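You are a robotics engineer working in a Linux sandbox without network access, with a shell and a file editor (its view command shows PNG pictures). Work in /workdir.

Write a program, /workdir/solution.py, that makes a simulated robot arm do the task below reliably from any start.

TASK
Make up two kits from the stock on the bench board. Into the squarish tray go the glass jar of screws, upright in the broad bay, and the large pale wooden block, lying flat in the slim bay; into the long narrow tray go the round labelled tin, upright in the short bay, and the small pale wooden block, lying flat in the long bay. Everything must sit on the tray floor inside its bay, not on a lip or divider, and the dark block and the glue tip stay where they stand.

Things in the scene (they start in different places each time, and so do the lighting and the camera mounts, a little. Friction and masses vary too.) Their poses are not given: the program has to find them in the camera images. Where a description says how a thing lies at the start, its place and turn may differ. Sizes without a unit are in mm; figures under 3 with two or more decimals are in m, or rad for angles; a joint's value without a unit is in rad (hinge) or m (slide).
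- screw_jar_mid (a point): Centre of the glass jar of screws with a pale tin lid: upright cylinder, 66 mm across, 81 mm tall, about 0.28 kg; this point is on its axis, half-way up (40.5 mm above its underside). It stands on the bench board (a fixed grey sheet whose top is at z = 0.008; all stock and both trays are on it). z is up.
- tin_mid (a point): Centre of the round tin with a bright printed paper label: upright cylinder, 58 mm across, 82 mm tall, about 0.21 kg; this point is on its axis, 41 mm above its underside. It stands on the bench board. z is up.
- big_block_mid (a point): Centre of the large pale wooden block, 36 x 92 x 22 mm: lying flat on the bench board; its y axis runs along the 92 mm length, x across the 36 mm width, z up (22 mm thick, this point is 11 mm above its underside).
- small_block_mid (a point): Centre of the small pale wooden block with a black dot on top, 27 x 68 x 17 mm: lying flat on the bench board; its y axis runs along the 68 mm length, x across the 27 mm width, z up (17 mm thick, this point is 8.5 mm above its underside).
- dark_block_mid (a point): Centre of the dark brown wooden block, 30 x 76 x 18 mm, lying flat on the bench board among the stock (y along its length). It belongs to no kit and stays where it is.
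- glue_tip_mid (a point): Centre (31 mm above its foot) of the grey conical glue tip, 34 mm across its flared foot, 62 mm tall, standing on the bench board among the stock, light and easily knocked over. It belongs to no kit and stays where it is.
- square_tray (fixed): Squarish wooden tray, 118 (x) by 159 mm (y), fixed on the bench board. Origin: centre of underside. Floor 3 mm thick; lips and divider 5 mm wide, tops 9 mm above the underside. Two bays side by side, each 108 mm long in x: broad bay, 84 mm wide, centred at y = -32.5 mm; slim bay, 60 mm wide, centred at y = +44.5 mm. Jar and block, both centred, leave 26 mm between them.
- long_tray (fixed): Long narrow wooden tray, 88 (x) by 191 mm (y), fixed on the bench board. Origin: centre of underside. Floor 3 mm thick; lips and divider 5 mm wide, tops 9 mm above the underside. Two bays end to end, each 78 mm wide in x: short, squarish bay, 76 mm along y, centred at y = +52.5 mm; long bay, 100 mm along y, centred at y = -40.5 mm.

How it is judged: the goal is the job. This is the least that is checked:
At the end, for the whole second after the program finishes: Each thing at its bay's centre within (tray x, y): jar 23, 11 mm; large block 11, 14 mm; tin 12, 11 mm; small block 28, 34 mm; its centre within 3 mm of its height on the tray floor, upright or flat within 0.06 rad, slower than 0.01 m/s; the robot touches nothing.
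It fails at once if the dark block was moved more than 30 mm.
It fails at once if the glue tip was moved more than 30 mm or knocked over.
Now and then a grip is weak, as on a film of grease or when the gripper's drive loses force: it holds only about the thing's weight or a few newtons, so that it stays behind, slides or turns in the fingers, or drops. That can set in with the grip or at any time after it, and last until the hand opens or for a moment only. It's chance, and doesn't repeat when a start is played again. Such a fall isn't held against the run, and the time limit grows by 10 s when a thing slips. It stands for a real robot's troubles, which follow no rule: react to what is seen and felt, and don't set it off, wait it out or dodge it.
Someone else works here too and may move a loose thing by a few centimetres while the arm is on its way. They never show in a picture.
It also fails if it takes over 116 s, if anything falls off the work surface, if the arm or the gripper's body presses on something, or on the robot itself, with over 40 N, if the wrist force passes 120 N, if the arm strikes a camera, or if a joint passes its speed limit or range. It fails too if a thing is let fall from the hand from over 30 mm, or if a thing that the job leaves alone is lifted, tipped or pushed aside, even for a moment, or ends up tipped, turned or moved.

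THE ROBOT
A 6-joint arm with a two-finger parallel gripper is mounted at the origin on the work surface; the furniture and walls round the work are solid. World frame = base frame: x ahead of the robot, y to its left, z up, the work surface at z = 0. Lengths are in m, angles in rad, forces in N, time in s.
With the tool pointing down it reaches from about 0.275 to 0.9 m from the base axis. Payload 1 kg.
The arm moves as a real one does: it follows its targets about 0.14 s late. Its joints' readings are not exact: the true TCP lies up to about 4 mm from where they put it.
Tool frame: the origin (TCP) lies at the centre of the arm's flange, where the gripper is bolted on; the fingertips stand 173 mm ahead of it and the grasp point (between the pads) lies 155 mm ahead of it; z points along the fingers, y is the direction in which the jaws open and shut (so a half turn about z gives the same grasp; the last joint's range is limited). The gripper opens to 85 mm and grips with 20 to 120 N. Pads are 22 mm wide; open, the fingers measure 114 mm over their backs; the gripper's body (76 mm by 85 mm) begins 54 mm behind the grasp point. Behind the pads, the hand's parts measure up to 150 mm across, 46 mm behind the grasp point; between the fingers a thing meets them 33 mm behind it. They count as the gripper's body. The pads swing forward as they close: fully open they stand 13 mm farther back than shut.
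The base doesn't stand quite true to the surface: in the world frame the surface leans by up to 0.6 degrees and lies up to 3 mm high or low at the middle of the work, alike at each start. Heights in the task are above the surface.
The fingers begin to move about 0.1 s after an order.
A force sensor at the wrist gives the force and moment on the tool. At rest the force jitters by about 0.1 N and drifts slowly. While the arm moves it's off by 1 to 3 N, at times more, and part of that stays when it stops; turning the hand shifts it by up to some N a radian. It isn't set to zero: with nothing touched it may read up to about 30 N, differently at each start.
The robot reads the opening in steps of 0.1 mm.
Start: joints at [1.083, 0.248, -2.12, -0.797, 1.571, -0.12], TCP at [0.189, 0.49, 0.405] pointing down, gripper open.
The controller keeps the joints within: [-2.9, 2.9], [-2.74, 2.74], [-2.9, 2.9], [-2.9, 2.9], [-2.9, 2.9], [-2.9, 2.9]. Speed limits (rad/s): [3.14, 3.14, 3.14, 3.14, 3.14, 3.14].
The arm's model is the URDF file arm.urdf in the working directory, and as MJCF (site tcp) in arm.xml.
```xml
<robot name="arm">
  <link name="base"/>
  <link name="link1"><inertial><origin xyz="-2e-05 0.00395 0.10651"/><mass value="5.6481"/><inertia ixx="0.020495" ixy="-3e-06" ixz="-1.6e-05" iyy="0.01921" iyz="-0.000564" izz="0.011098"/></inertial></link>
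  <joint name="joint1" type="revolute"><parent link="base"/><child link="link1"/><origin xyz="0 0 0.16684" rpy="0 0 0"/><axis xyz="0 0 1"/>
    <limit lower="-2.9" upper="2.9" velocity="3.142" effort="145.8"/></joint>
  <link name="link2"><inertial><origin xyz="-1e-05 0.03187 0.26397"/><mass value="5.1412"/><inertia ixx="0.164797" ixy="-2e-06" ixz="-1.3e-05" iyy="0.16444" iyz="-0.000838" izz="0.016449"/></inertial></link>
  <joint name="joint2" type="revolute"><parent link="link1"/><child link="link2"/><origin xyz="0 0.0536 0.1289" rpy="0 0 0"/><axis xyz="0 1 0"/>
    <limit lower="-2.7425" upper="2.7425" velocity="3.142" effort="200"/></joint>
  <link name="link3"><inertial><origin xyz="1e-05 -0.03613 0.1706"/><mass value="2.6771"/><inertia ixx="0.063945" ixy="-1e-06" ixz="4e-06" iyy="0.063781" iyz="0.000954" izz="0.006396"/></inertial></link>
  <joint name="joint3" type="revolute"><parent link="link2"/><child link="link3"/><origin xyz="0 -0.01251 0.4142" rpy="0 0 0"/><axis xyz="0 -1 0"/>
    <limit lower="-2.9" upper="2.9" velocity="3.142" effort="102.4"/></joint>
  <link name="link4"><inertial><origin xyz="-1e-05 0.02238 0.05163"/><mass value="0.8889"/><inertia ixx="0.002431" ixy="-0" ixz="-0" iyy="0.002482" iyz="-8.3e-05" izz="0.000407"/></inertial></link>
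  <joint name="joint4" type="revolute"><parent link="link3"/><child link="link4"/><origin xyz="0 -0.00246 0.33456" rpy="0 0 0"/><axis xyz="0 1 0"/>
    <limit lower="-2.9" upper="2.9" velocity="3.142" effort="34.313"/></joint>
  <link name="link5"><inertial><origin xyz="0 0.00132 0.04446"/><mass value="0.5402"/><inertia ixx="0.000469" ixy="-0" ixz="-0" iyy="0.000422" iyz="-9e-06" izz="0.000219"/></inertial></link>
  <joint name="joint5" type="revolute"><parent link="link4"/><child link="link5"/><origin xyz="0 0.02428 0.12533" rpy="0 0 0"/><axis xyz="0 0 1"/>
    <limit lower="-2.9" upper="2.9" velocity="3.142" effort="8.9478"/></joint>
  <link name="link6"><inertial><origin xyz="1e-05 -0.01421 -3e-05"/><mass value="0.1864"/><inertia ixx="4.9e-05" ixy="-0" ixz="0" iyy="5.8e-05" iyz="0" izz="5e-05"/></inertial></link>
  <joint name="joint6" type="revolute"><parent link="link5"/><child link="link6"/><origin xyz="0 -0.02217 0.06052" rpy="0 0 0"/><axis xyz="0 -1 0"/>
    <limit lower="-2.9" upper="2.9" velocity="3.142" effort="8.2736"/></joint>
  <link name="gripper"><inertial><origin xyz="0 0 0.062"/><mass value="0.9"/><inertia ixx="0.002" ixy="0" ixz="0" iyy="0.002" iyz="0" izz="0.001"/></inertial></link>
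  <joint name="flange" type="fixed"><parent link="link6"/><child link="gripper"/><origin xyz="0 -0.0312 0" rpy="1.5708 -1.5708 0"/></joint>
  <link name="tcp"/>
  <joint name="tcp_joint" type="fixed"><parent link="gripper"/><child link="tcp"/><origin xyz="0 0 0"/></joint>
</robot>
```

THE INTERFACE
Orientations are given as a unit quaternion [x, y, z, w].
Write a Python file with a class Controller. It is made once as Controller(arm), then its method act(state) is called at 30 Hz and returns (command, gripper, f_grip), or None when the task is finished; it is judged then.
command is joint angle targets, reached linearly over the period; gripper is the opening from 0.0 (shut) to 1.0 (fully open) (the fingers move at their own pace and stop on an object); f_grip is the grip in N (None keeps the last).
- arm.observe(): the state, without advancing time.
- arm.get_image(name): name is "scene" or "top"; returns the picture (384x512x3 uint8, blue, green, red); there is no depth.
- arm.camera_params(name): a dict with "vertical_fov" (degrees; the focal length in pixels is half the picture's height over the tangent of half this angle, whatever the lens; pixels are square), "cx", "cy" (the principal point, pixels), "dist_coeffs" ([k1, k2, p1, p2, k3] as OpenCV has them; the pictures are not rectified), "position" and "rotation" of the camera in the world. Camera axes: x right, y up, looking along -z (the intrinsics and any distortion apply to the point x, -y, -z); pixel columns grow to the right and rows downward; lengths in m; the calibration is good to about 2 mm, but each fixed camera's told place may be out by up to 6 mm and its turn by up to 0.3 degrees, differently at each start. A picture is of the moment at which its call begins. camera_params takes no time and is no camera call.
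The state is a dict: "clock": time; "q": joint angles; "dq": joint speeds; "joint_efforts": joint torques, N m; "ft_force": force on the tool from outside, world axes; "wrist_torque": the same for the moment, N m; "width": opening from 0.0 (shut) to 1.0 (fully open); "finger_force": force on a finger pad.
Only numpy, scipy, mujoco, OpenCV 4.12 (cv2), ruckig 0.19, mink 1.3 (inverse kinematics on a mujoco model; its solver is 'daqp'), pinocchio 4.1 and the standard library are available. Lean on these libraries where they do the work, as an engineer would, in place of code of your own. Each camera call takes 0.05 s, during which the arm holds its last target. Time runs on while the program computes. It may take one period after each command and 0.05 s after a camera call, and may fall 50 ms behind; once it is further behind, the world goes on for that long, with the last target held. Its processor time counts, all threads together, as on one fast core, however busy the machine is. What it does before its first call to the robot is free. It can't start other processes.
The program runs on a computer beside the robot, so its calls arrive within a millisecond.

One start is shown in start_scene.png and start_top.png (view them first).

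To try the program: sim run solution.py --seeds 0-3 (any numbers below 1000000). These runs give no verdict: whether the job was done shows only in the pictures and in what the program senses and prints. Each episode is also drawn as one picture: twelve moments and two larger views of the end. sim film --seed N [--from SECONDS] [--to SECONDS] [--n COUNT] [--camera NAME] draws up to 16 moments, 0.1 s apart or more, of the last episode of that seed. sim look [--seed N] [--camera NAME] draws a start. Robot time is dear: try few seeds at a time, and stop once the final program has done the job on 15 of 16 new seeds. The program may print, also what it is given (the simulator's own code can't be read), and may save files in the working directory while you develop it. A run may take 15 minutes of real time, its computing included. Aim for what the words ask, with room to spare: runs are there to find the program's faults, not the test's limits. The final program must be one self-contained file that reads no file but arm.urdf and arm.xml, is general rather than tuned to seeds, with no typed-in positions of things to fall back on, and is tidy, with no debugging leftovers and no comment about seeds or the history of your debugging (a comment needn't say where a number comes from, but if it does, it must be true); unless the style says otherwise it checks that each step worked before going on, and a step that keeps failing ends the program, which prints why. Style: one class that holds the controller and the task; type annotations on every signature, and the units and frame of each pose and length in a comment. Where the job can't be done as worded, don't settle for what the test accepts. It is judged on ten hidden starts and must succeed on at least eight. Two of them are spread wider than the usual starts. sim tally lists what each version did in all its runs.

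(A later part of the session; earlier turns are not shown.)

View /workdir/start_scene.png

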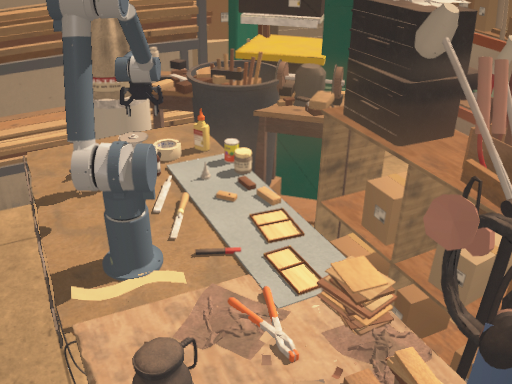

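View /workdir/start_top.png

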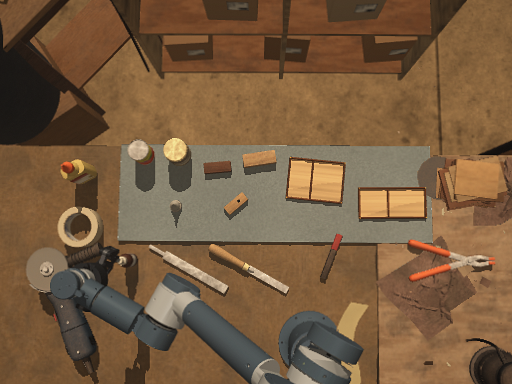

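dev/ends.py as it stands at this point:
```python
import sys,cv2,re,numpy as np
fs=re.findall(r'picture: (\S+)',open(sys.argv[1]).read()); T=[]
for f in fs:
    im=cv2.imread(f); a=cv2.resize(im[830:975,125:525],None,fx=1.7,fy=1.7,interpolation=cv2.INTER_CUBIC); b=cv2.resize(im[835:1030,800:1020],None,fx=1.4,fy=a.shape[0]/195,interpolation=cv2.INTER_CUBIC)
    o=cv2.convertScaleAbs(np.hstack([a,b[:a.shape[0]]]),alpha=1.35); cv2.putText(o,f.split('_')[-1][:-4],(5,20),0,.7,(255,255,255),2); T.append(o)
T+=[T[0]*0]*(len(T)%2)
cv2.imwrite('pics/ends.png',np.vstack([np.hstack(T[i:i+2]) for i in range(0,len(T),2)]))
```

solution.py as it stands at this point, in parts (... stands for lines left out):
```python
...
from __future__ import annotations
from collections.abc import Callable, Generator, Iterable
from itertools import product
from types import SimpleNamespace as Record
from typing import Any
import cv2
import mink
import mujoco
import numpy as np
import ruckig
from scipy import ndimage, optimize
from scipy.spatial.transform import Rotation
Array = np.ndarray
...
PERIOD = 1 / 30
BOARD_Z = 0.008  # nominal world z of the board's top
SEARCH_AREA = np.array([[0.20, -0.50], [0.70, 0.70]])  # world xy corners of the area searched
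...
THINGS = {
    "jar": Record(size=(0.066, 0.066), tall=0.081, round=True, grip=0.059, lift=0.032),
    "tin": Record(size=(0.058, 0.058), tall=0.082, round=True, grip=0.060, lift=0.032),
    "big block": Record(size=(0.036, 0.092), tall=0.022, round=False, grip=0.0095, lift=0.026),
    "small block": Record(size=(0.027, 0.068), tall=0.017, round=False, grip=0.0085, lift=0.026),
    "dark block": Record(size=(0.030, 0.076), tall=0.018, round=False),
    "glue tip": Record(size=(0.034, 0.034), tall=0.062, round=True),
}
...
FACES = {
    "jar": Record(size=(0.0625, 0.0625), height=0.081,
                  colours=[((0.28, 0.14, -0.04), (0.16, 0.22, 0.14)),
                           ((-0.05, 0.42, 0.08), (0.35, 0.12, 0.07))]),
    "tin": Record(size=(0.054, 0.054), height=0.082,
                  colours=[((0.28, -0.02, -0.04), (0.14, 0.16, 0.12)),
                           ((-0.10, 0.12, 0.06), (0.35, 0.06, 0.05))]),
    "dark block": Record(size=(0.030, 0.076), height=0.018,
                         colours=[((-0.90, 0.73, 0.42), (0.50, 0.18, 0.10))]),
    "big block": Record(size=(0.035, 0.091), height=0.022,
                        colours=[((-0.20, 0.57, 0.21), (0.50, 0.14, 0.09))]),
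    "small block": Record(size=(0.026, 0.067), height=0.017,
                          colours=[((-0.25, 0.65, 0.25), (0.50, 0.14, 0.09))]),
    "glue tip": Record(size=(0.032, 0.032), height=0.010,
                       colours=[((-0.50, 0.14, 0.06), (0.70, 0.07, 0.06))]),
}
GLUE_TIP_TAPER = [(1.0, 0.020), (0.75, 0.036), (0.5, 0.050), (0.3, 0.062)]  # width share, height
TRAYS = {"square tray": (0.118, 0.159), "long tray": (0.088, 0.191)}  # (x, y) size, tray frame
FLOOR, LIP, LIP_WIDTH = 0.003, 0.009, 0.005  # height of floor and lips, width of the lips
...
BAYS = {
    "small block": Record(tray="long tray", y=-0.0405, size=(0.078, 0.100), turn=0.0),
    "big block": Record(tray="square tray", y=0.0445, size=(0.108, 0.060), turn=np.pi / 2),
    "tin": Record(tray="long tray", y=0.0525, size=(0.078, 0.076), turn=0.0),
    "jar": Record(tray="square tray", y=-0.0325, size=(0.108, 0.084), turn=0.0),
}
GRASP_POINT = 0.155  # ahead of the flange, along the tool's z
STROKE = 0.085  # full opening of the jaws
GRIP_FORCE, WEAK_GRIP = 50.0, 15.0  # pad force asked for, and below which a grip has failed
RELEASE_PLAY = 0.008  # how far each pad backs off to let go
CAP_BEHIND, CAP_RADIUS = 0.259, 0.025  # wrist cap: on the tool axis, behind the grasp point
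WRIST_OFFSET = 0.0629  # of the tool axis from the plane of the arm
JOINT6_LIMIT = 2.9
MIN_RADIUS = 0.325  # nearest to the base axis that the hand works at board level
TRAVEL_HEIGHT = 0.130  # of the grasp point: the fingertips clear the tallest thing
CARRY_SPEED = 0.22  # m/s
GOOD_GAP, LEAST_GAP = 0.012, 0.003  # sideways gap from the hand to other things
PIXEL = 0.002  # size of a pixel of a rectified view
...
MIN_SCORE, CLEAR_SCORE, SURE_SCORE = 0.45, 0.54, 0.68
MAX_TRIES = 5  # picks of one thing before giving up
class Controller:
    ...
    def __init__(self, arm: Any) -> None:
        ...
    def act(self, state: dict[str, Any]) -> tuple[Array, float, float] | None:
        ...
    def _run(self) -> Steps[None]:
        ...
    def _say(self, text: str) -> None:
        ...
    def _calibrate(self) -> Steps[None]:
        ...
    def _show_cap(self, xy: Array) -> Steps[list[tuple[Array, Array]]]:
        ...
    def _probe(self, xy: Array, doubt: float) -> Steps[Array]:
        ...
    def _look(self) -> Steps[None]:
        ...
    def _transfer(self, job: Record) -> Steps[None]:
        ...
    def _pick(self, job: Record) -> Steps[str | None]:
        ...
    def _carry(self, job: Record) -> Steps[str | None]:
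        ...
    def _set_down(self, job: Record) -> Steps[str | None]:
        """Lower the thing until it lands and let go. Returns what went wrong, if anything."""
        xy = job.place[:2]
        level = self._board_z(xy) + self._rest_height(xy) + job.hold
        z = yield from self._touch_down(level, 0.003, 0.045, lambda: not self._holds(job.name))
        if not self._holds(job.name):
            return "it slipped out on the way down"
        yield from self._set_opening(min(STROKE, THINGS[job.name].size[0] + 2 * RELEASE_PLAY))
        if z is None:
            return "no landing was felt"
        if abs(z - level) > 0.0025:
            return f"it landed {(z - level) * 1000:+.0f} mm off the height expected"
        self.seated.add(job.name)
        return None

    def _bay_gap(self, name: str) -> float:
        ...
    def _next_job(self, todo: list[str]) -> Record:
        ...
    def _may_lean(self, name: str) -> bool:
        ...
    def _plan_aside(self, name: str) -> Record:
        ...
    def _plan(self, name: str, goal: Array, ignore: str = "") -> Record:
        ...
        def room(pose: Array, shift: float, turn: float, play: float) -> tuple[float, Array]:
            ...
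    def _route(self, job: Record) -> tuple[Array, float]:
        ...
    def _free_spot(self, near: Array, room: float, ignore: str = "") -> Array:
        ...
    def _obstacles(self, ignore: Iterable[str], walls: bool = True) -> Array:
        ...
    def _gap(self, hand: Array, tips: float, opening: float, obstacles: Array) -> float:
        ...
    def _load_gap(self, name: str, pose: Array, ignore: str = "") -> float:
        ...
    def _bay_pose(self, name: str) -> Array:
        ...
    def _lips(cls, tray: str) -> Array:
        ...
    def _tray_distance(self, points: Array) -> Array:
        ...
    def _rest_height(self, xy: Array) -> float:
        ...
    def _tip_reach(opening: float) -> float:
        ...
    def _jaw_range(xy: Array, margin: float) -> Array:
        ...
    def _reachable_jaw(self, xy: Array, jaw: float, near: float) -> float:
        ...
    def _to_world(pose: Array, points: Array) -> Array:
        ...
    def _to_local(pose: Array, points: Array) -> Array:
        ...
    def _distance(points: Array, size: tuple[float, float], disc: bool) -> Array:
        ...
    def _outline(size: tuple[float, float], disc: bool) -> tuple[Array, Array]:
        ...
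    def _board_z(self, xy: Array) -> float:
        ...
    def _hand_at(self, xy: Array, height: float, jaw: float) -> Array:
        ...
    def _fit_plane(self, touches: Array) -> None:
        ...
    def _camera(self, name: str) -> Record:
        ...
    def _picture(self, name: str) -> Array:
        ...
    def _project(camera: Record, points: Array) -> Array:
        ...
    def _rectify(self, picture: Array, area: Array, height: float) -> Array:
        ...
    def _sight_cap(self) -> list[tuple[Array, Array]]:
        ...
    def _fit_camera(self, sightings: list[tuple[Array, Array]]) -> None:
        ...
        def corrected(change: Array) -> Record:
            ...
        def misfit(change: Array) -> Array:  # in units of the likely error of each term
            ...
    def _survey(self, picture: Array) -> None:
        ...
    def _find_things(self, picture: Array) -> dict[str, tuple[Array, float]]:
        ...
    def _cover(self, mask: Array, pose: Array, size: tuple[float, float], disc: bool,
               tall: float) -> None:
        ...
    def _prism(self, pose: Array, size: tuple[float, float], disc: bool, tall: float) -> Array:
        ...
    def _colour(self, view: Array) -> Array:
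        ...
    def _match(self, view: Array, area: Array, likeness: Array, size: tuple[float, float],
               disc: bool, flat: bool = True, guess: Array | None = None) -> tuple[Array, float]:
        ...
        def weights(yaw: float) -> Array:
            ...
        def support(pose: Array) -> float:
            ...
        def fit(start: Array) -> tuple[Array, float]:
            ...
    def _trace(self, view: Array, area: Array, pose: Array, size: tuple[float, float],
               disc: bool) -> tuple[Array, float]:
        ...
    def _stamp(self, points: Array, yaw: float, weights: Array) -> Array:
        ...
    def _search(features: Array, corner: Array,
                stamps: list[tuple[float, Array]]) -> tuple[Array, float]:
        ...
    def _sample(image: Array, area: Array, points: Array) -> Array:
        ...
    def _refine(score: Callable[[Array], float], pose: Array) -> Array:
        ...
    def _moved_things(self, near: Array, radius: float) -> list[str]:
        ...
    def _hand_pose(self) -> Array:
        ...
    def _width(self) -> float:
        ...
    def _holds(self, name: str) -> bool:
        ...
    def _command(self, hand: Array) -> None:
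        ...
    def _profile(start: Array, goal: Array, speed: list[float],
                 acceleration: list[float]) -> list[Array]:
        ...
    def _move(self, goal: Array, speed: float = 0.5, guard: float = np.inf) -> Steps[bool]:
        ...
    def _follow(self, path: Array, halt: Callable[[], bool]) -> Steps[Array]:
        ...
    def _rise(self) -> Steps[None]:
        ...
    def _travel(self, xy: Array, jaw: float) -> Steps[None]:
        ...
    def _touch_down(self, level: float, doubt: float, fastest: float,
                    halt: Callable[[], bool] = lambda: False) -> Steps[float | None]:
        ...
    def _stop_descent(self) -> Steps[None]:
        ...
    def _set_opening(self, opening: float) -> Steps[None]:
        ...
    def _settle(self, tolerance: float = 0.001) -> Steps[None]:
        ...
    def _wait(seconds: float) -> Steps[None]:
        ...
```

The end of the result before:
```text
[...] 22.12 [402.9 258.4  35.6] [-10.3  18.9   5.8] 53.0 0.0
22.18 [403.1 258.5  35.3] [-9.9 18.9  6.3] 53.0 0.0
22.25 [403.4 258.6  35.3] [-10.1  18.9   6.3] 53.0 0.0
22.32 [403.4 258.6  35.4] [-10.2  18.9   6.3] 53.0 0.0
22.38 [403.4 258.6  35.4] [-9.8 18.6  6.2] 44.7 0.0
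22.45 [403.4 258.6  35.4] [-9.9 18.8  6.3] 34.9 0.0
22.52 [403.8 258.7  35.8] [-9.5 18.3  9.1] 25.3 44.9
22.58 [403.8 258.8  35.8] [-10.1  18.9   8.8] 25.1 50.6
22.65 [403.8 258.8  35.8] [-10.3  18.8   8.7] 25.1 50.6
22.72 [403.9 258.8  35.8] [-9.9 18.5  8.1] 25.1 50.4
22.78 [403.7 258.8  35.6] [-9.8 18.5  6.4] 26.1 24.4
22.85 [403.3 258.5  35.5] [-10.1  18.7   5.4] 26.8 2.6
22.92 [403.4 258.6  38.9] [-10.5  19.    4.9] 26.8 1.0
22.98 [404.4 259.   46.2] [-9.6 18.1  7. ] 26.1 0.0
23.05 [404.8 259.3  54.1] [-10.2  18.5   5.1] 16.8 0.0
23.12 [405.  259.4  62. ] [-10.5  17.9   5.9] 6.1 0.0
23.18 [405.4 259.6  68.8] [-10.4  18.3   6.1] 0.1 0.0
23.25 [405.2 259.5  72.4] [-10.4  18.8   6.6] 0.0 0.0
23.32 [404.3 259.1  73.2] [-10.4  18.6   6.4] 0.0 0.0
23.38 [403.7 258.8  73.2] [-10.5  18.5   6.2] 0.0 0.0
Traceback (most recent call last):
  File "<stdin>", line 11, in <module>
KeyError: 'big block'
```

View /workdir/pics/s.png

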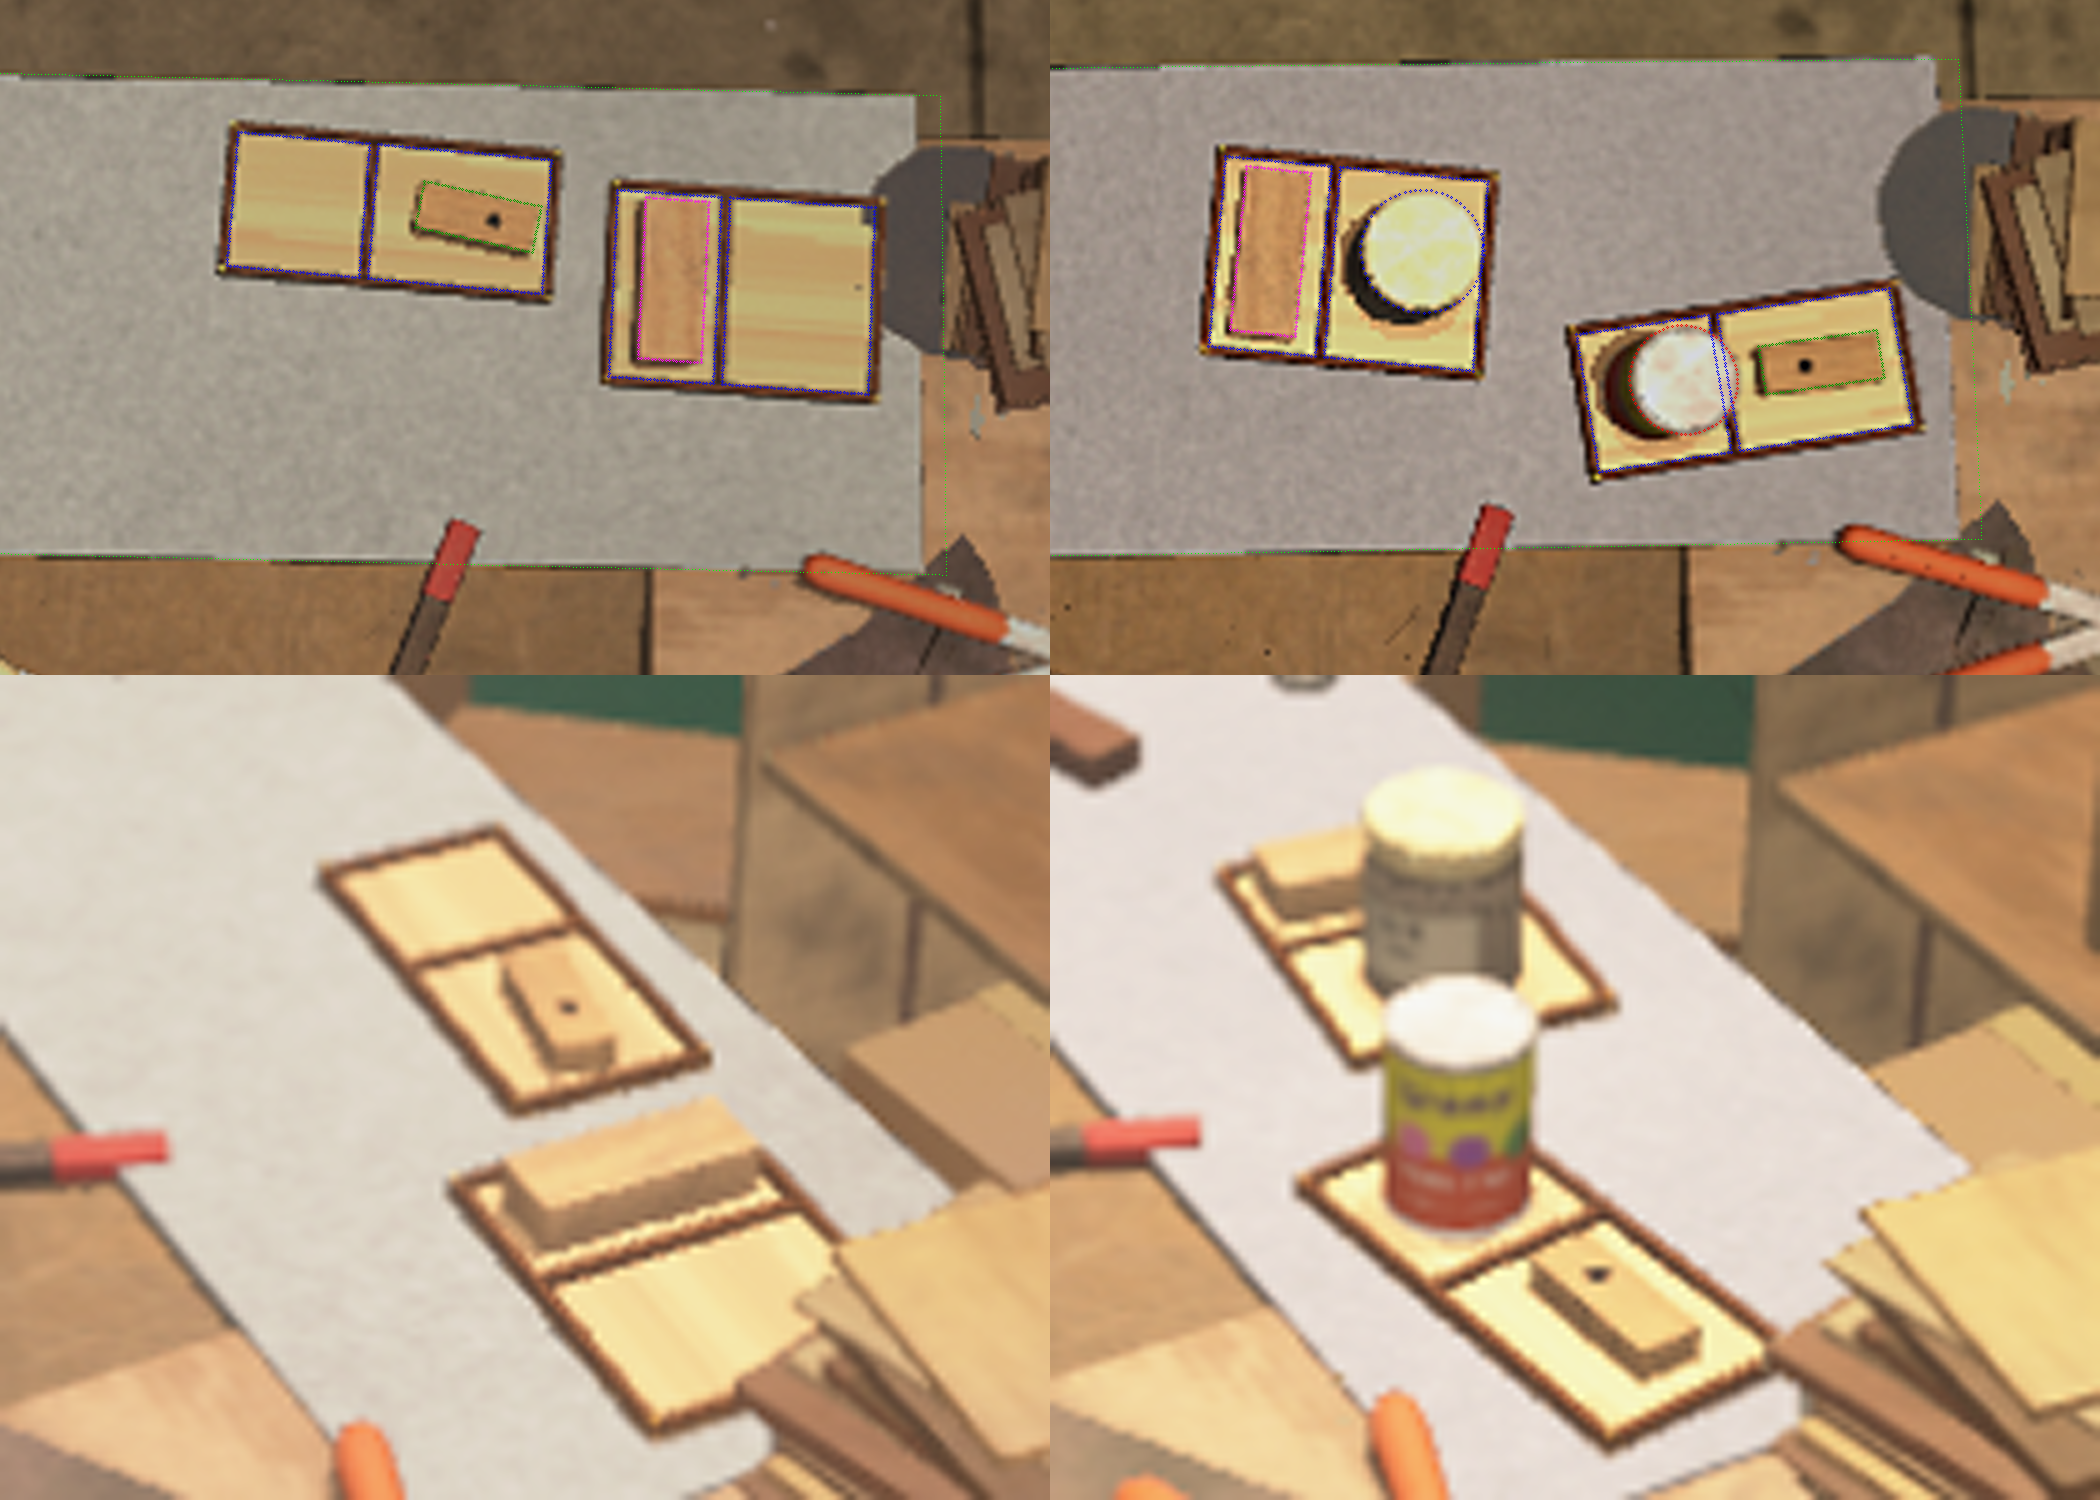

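```bash
cd /workdir; cat > dev/deep.py <<'E'

_Logged = Controller
class Controller(_Logged):
    def _next_job(s, todo):
        if 'big block' not in todo or getattr(s, 'once', 0): raise RuntimeError('test over')
        s.once = 1; j = s._plan('big block', s._bay_pose('big block')); j.grip = .0015; return j
    def _pick(s, job):
        r = yield from super()._pick(job); job.hold += .008; return r
E
cat solution.py dev/tail.py dev/deep.py > dev/d1.py
python - <<'E'
s=open('/workdir/solution.py').read()
def rep(a,b,n=1):
    global s
    assert s.count(a)==n,(s.count(a),a); s=s.replace(a,b)
rep('''        yield from self._set_opening(min(STROKE, THINGS[job.name].size[0] + 2 * RELEASE_PLAY))
''','''        # If the thing has slid up between the fingers, their tips would open against the lips.
        width = THINGS[job.name].size[0]
        clear = self._hand_at(xy, LIP + 0.0025 + self._tip_reach(width), self.target[3])
        if self.target[2] < min(level, clear[2]) - 0.0015:
            yield from self._move(clear, 0.05)
            yield from self._settle()
        yield from self._set_opening(min(STROKE, width + 2 * RELEASE_PLAY))
''')
open('/workdir/solution.py','w').write(s)
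E
cat solution.py dev/tail.py dev/deep.py > dev/d2.py; sim run dev/d1.py --seeds 202 > dev/a.txt & sim run dev/d2.py --seeds 202 > dev/b.txt; wait; grep -v look dev/a.txt; cat dev/b.txt
```

```text
seed 202: ran (28.96 s, 0.54 s of it while the program computed)
  peaks (forces smoothed over 0.04 s; joint_speed as a share of its limit): {'wrist_N': 75.97, 'joint_speed': 0.45}
  printed:
    /workdir/data/r1799218695726666.pkl
      3.6    touch 3.6 w -0.0
      8.4    touch -4.7 w -0.0
     12.1    touch 0.2 w -0.0
    cap [0.84 0.86] px before [ 2.738 -0.964  0.941 -0.543  0.229 -0.681] after [ 0.042 -0.037 -0.062  0.049  0.035 -0.026] dpos [-1.971  1.895  7.633] plane [ 7.945 -1.852  9.141]
     24.4    touch -8.3 w 34.8
     24.8 s  big block: it landed -8 mm off the height expected
     27.5 s  giving up: test over
seed 202 drawn, picture: /workdir/pics/film_69_202.png
1 run
seed 202: ran (29.5 s, 0.62 s of it while the program computed)
  peaks (forces smoothed over 0.04 s; joint_speed as a share of its limit): {'wrist_N': 13.77, 'joint_speed': 0.45}
  printed:
    /workdir/data/r1799218695648966.pkl
      0.0    look [0.82 0.77 0.76 0.74 0.79 0.7 ] 
      3.6    touch 3.6 w -0.0
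      8.4    touch -4.7 w -0.0
     12.1    touch 0.2 w -0.0
    cap [0.84 0.87] px before [ 2.812 -1.08   1.056 -0.562  0.29  -0.624] after [ 0.035 -0.045 -0.037  0.04   0.019 -0.009] dpos [-2.038  2.106  7.665] plane [ 7.945 -1.852  9.141]
     15.0    look [0.83 0.77 0.76 0.75 0.79 0.72] 
     24.5    touch -8.3 w 34.8
     25.4 s  big block: it landed -8 mm off the height expected
     28.0    look [0.83 0.77 0.76 0.75 0.8  0.72]  | big block moved [ -79. -377.] bay err [ 0.7 -1.3] yaw 0.02
     28.0 s  giving up: test over
seed 202 drawn, picture: /workdir/pics/film_70_202.png
1 run
```

```bash
cd /workdir; md5sum solution.py; sim run solution.py --seeds 300-307 > dev/f2.txt; grep -v drawn dev/f2.txt | sed 's/(forces smoothed.*limit)//'; sed -i 's/alpha=1.35/alpha=1.0/' dev/ends.py; python dev/ends.py dev/f2.txt
```

View /workdir/pics/ends.png

```text
1f3e5081f53c43529961ff4f3b4b1149  solution.py
seed 300: ran (66.06 s, 1.57 s of it while the program computed)
  peaks : {'wrist_N': 13.91, 'joint_speed': 0.55}; upsets: ['screw_jar was moved 15 mm at 1.3 s']
  printed:
     24.6 s  small block: set down
     36.4 s  big block: set down
     50.2 s  tin: set down
     62.2 s  jar: set down
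     64.5 s  done: both kits are made up
seed 301: ran (67.88 s, 1.16 s of it while the program computed)
  peaks : {'wrist_N': 17.76, 'joint_speed': 0.61}; upsets: ['screw_jar was moved 23 mm at 1.2 s']
  printed:
     26.9 s  small block: set down
     38.7 s  big block: set down
     51.2 s  tin: set down
     64.1 s  jar: set down
     66.4 s  done: both kits are made up
seed 302: ran (68.16 s, 1.31 s of it while the program computed)
  peaks : {'wrist_N': 13.05, 'joint_speed': 0.6}; upsets: ['screw_jar was moved 35 mm at 2.4 s']
  printed:
     27.2 s  small block: set down
     40.1 s  big block: set down
     53.0 s  tin: set down
     64.4 s  jar: set down
     66.7 s  done: both kits are made up
seed 303: ran (65.07 s, 1.28 s of it while the program computed)
  peaks : {'wrist_N': 13.43, 'joint_speed': 0.6}
  printed:
     23.4 s  small block: set down
     36.9 s  big block: no landing was felt
     49.2 s  tin: set down
     61.3 s  jar: set down
     63.5 s  done: both kits are made up
seed 304: ran (71.92 s, 1.9 s of it while the program computed)
  peaks : {'wrist_N': 12.65, 'joint_speed': 0.61}
  printed:
     20.0 s  small block: it slipped out of the fingers
     30.4 s  small block: set down
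     43.4 s  big block: set down
     55.4 s  tin: set down
     67.7 s  jar: set down
     70.3 s  done: both kits are made up
seed 305: ran (85.61 s, 1.39 s of it while the program computed)
  peaks : {'wrist_N': 13.94, 'joint_speed': 0.6}; upsets: ['screw_jar was moved 32 mm at 1.0 s']
  printed:
     24.3 s  small block: set down
     35.5 s  big block: set down
     45.1 s  tin: the grip faltered, so it may hang lower and is carried higher
     49.4 s  tin: it landed +7 mm off the height expected
     59.9 s  tin: set down
     70.1 s  tin: set down
     82.0 s  jar: set down
     84.2 s  done: both kits are made up
seed 306: ran (63.29 s, 0.88 s of it while the program computed)
  peaks : {'wrist_N': 14.23, 'joint_speed': 0.47}; upsets: ['screw_jar was moved 31 mm at 1.1 s']
  printed:
     24.1 s  small block: set down
     35.3 s  big block: set down
     47.3 s  tin: set down
     59.6 s  jar: set down
     61.8 s  done: both kits are made up
seed 307: ran (65.86 s, 1.38 s of it while the program computed)
  peaks : {'wrist_N': 13.43, 'joint_speed': 0.61}
  printed:
     24.0 s  small block: set down
     36.2 s  big block: set down
     48.6 s  tin: set down
     61.7 s  jar: set down
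     64.3 s  done: both kits are made up
8 run
```

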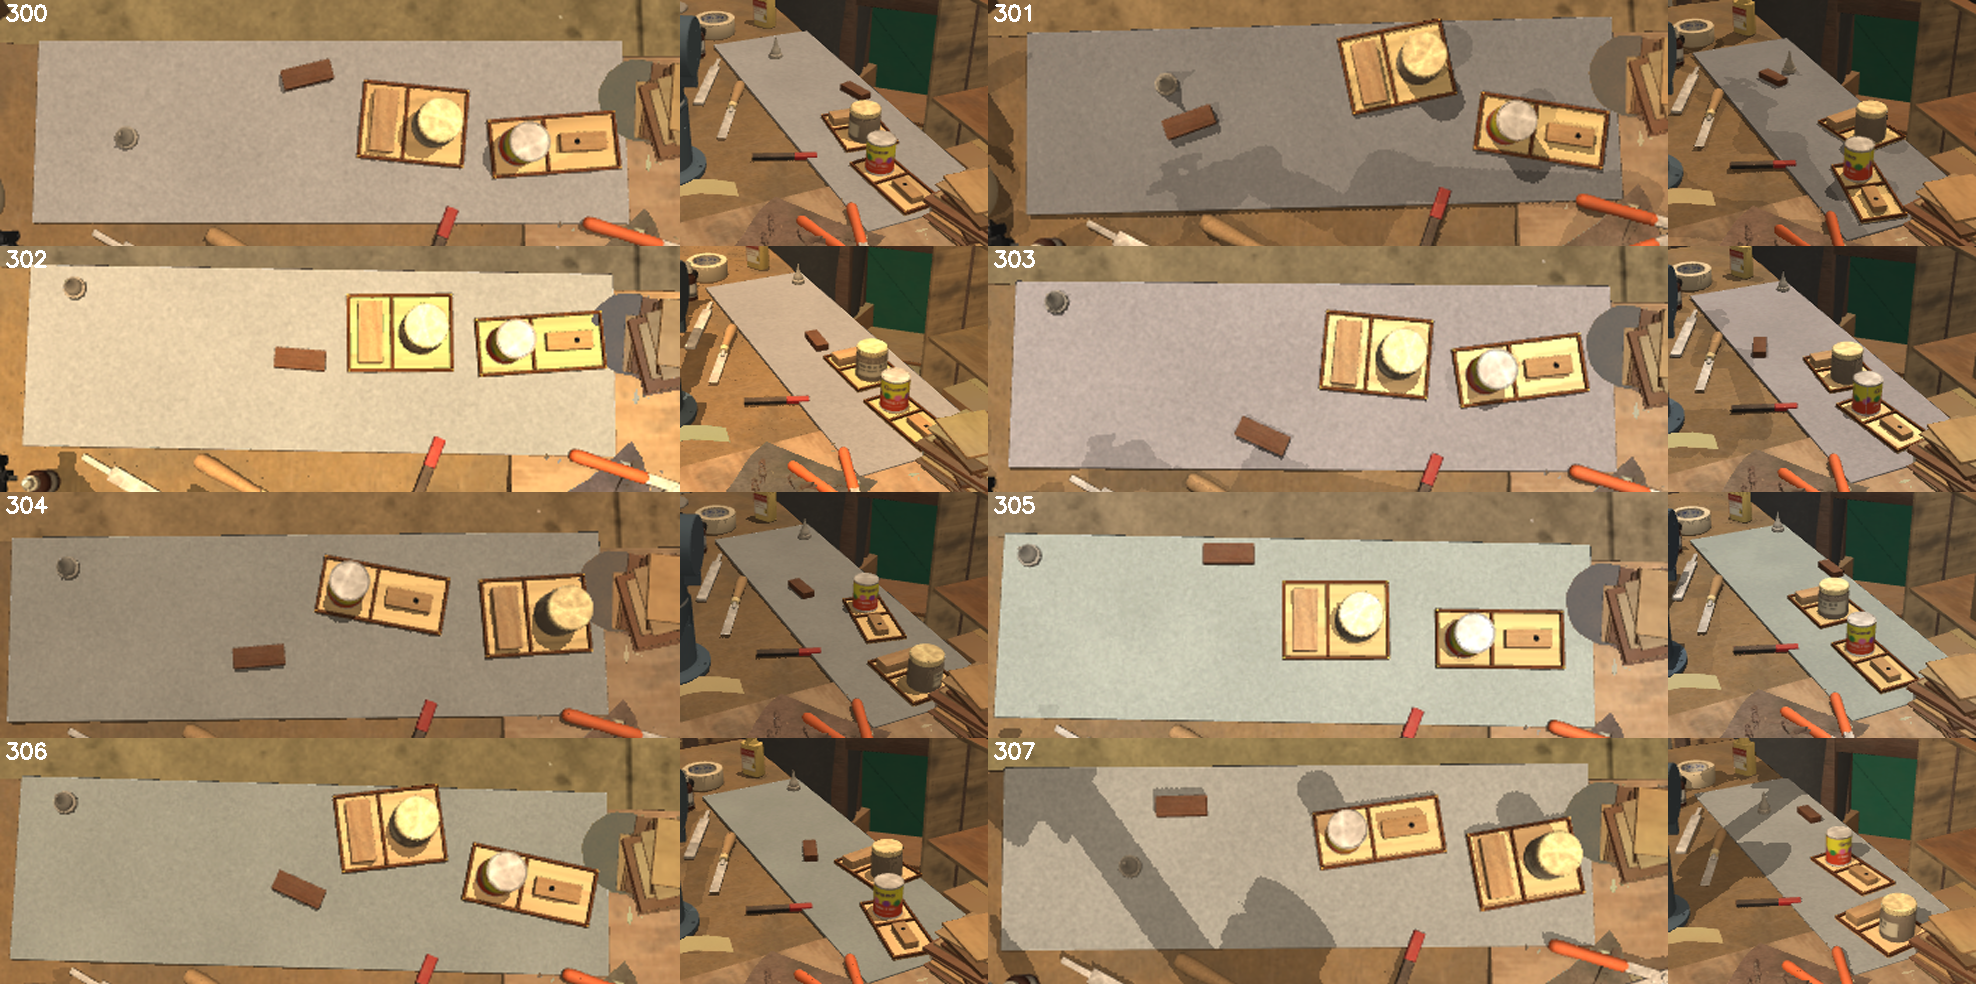

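```bash
cd /workdir; sim run solution.py --seeds 308-315 > dev/f3.txt; grep -v drawn dev/f3.txt | sed 's/(forces smoothed.*limit)//'; python dev/ends.py dev/f3.txt
cat > dev/still.py <<'E'
import cv2,re,subprocess,numpy as np
T=[]
for f in re.findall(r'picture: (\S+)',open('dev/f2.txt').read()+open('dev/f3.txt').read()):
    s=f.split('_')[-1][:-4]; subprocess.run(['sim','look','--seed',s,'--camera','top'],capture_output=True)
    a=cv2.imread(f'pics/look_{s}.png'); e=cv2.imread(f)[675:1125,:600]; a=cv2.resize(a,(600,450),interpolation=cv2.INTER_CUBIC)
    g=lambda x:(lambda y:np.clip(y*150/np.median(y[190:270,160:480]),0,255).astype('u1'))(cv2.cvtColor(x,cv2.COLOR_BGR2GRAY).astype('f4'))
    o=cv2.resize(np.dstack([g(e),g(e),g(a)])[160:295,135:365],None,fx=2.1,fy=2.1,interpolation=cv2.INTER_CUBIC); cv2.putText(o,s,(5,20),0,.7,(255,255,255),2); T.append(o)
cv2.imwrite('pics/still.png',np.vstack([np.hstack(T[i:i+4]) for i in range(0,16,4)]))
E
python dev/still.py
```

View /workdir/pics/ends.png

View /workdir/pics/still.png

```text
seed 308: ran (78.06 s, 2.11 s of it while the program computed)
  peaks : {'wrist_N': 14.73, 'joint_speed': 0.6}; upsets: ['screw_jar was moved 21 mm at 2.4 s']
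  printed:
     26.5 s  small block: set down
     39.6 s  tin: set down
     42.0 s  moving the jar out of the way of the big block
     49.1 s  jar: set down
     61.5 s  big block: it landed -10 mm off the height expected
     74.1 s  jar: set down
     76.3 s  done: both kits are made up
seed 309: ran (65.32 s, 1.27 s of it while the program computed)
  peaks : {'wrist_N': 13.62, 'joint_speed': 0.61}
  printed:
     23.4 s  small block: set down
     36.7 s  big block: set down
     49.2 s  tin: set down
     61.3 s  jar: set down
     63.9 s  done: both kits are made up
seed 310: ran (63.48 s, 2.6 s of it while the program computed)
  peaks : {'wrist_N': 14.05, 'joint_speed': 0.6}
  printed:
     22.5 s  small block: set down
     34.5 s  big block: set down
     47.0 s  tin: set down
     59.2 s  jar: set down
     61.7 s  done: both kits are made up
seed 311: ran (67.07 s, 0.98 s of it while the program computed)
  peaks : {'wrist_N': 13.45, 'joint_speed': 0.61}
  printed:
     25.8 s  small block: set down
     38.7 s  big block: set down
     50.5 s  tin: set down
     63.0 s  jar: set down
     65.6 s  done: both kits are made up
seed 312: ran (66.87 s, 0.93 s of it while the program computed)
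  peaks : {'wrist_N': 14.45, 'joint_speed': 0.54}; upsets: ['screw_jar was moved 31 mm at 26.5 s']
  printed:
     23.1 s  small block: set down
     26.9 s  big block: not gripped, as the jar has moved
     38.6 s  big block: set down
     49.8 s  tin: set down
     62.8 s  jar: set down
     65.4 s  done: both kits are made up
seed 313: ran (66.87 s, 0.85 s of it while the program computed)
  peaks : {'wrist_N': 12.44, 'joint_speed': 0.61}; upsets: ['screw_jar was moved 16 mm at 0.9 s']
  printed:
     19.4 s  small block: it slipped out of the fingers
     29.4 s  small block: set down
     41.6 s  big block: set down
     51.9 s  tin: set down
     63.0 s  jar: set down
     65.5 s  done: both kits are made up
seed 314: ran (64.25 s, 1.57 s of it while the program computed)
  peaks : {'wrist_N': 13.46, 'joint_speed': 0.61}; upsets: ['screw_jar was moved 18 mm at 1.3 s']
  printed:
     23.9 s  small block: set down
     32.6 s  big block: the grip faltered, so it may hang lower and is carried higher
     36.0 s  big block: it landed +7 mm off the height expected
     48.2 s  tin: set down
     60.4 s  jar: set down
     62.7 s  done: both kits are made up
seed 315: ran (63.78 s, 0.82 s of it while the program computed)
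  peaks : {'wrist_N': 12.84, 'joint_speed': 0.61}
  printed:
     23.2 s  small block: set down
     35.2 s  big block: set down
     47.0 s  tin: set down
     59.7 s  jar: set down
     62.3 s  done: both kits are made up
8 run
[ WARN:0@0.718] global loadsave.cpp:275 findDecoder imread_('pics/look_300.png'): can't open/read file: check file path/integrity
Traceback (most recent call last):
  File "/workdir/dev/still.py", line 5, in <module>
    a=cv2.imread(f'pics/look_{s}.png'); e=cv2.imread(f)[675:1125,:600]; a=cv2.resize(a,(600,450),interpolation=cv2.INTER_CUBIC)
                                                                          ~~~~~~~~~~^^^^^^^^^^^^^^^^^^^^^^^^^^^^^^^^^^^^^^^^^^^
cv2.error: OpenCV(4.12.0) /io/opencv/modules/imgproc/src/resize.cpp:4208: error: (-215:Assertion failed) !ssize.empty() in function 'resize'
```

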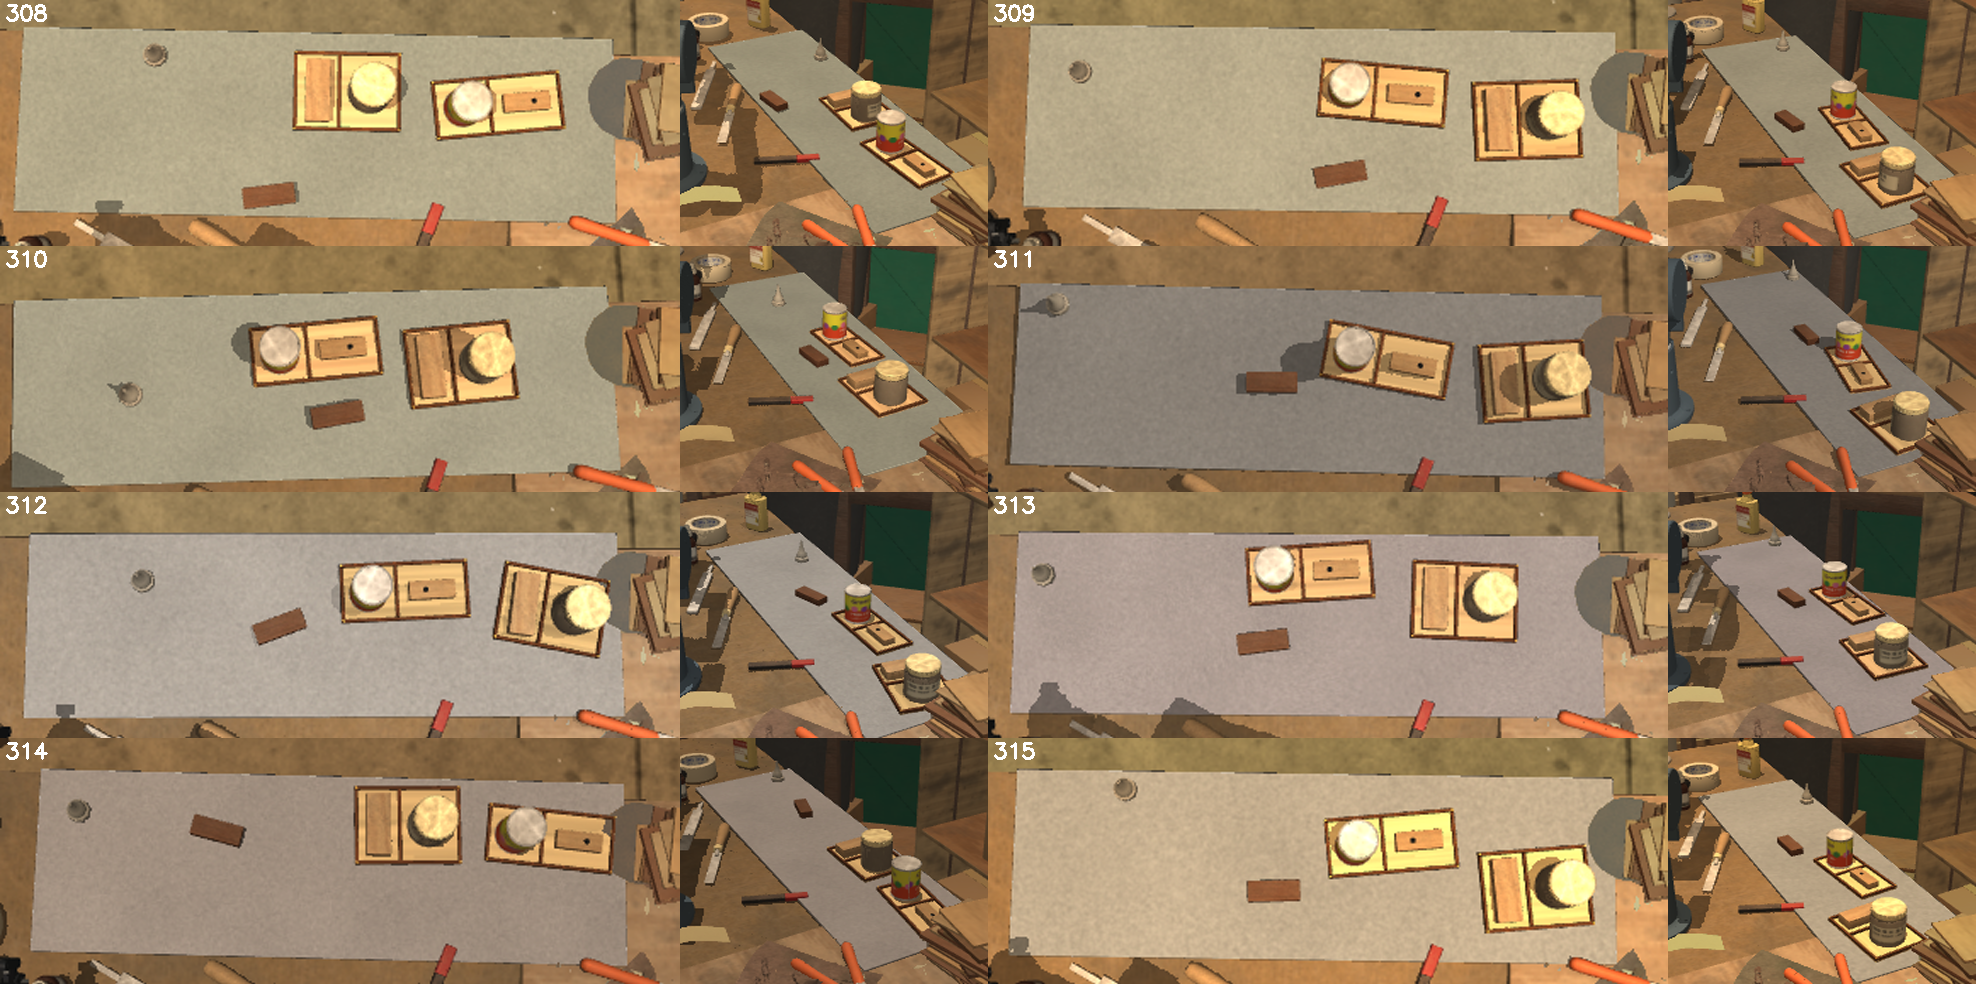

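```text
The path /workdir/pics/still.png does not exist. Please provide a valid path.
```

```bash
cd /workdir && md5sum solution.py && cat dev/still.py && sim tally | tail -40
```

```bash
cd /workdir && sim look --seed 300 --camera top; ls pics | tail -30
```

```text
1f3e5081f53c43529961ff4f3b4b1149  solution.py
import cv2,re,subprocess,numpy as np
T=[]
for f in re.findall(r'picture: (\S+)',open('dev/f2.txt').read()+open('dev/f3.txt').read()):
    s=f.split('_')[-1][:-4]; subprocess.run(['sim','look','--seed',s,'--camera','top'],capture_output=True)
    a=cv2.imread(f'pics/look_{s}.png'); e=cv2.imread(f)[675:1125,:600]; a=cv2.resize(a,(600,450),interpolation=cv2.INTER_CUBIC)
    g=lambda x:(lambda y:np.clip(y*150/np.median(y[190:270,160:480]),0,255).astype('u1'))(cv2.cvtColor(x,cv2.COLOR_BGR2GRAY).astype('f4'))
    o=cv2.resize(np.dstack([g(e),g(e),g(a)])[160:295,135:365],None,fx=2.1,fy=2.1,interpolation=cv2.INTER_CUBIC); cv2.putText(o,s,(5,20),0,.7,(255,255,255),2); T.append(o)
cv2.imwrite('pics/still.png',np.vstack([np.hstack(T[i:i+4]) for i in range(0,16,4)]))
versions 1-1: 12 runs
version 2, dev/exp1.py: 1 runs, on seeds 0; peak wrist force 25 N, highest fall 0 mm, largest shift of a thing to be left alone 0 mm
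version 3, dev/logged.py: 2 runs, on seeds 0-1; peak wrist force 15 N, highest fall 0 mm, largest shift of a thing to be left alone 0 mm
version 4, dev/logged.py: 4 runs, on seeds 2-5; peak wrist force 14 N, highest fall 0 mm, largest shift of a thing to be left alone 0 mm
version 5, dev/cap.py: 33 runs, on seeds 100-132; peak wrist force 1 N, highest fall 0 mm, largest shift of a thing to be left alone 0 mm
version 6, dev/logged.py: 4 runs, on seeds 5,105,111,132; peak wrist force 14 N, highest fall 2 mm, largest shift of a thing to be left alone 0 mm
version 7, dev/d1.py: 1 runs, on seeds 6; peak wrist force 14 N, highest fall 820 mm, largest shift of a thing to be left alone 0 mm
version 8, dev/d2.py: 1 runs, on seeds 7; peak wrist force 19 N, highest fall 15 mm, largest shift of a thing to be left alone 0 mm
version 9, solution.py: 8 runs, on seeds 200-207; peak wrist force 94 N, highest fall 0 mm, largest shift of a thing to be left alone 0 mm
version 10, dev/logged.py: 2 runs, on seeds 203-204; peak wrist force 18 N, highest fall 0 mm, largest shift of a thing to be left alone 0 mm
version 11, dev/d1.py: 1 runs, on seeds 202; peak wrist force 76 N, highest fall 0 mm, largest shift of a thing to be left alone 0 mm
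version 12, dev/d2.py: 1 runs, on seeds 202; peak wrist force 14 N, highest fall 1 mm, largest shift of a thing to be left alone 0 mm
version 13, solution.py as it stands: 16 runs, on seeds 300-315; peak wrist force 18 N, highest fall 3 mm, largest shift of a thing to be left alone 0 mm
```

```text
picture: /workdir/pics/look_4.png
film_78_302.png
film_78_303.png
film_78_304.png
film_78_305.png
film_78_306.png
film_78_307.png
film_86_308.png
film_86_309.png
film_86_310.png
film_86_311.png
film_86_312.png
film_86_313.png
film_86_314.png
film_86_315.png
keep203.png
look_1.png
look_2.png
look_3.png
look_4.png
m1.png
m2.png
m3.png
o0.png
o1.png
o2.png
part_0_5.png
part_1_105.png
part_2_6.png
part_3_203.png
s.png
```

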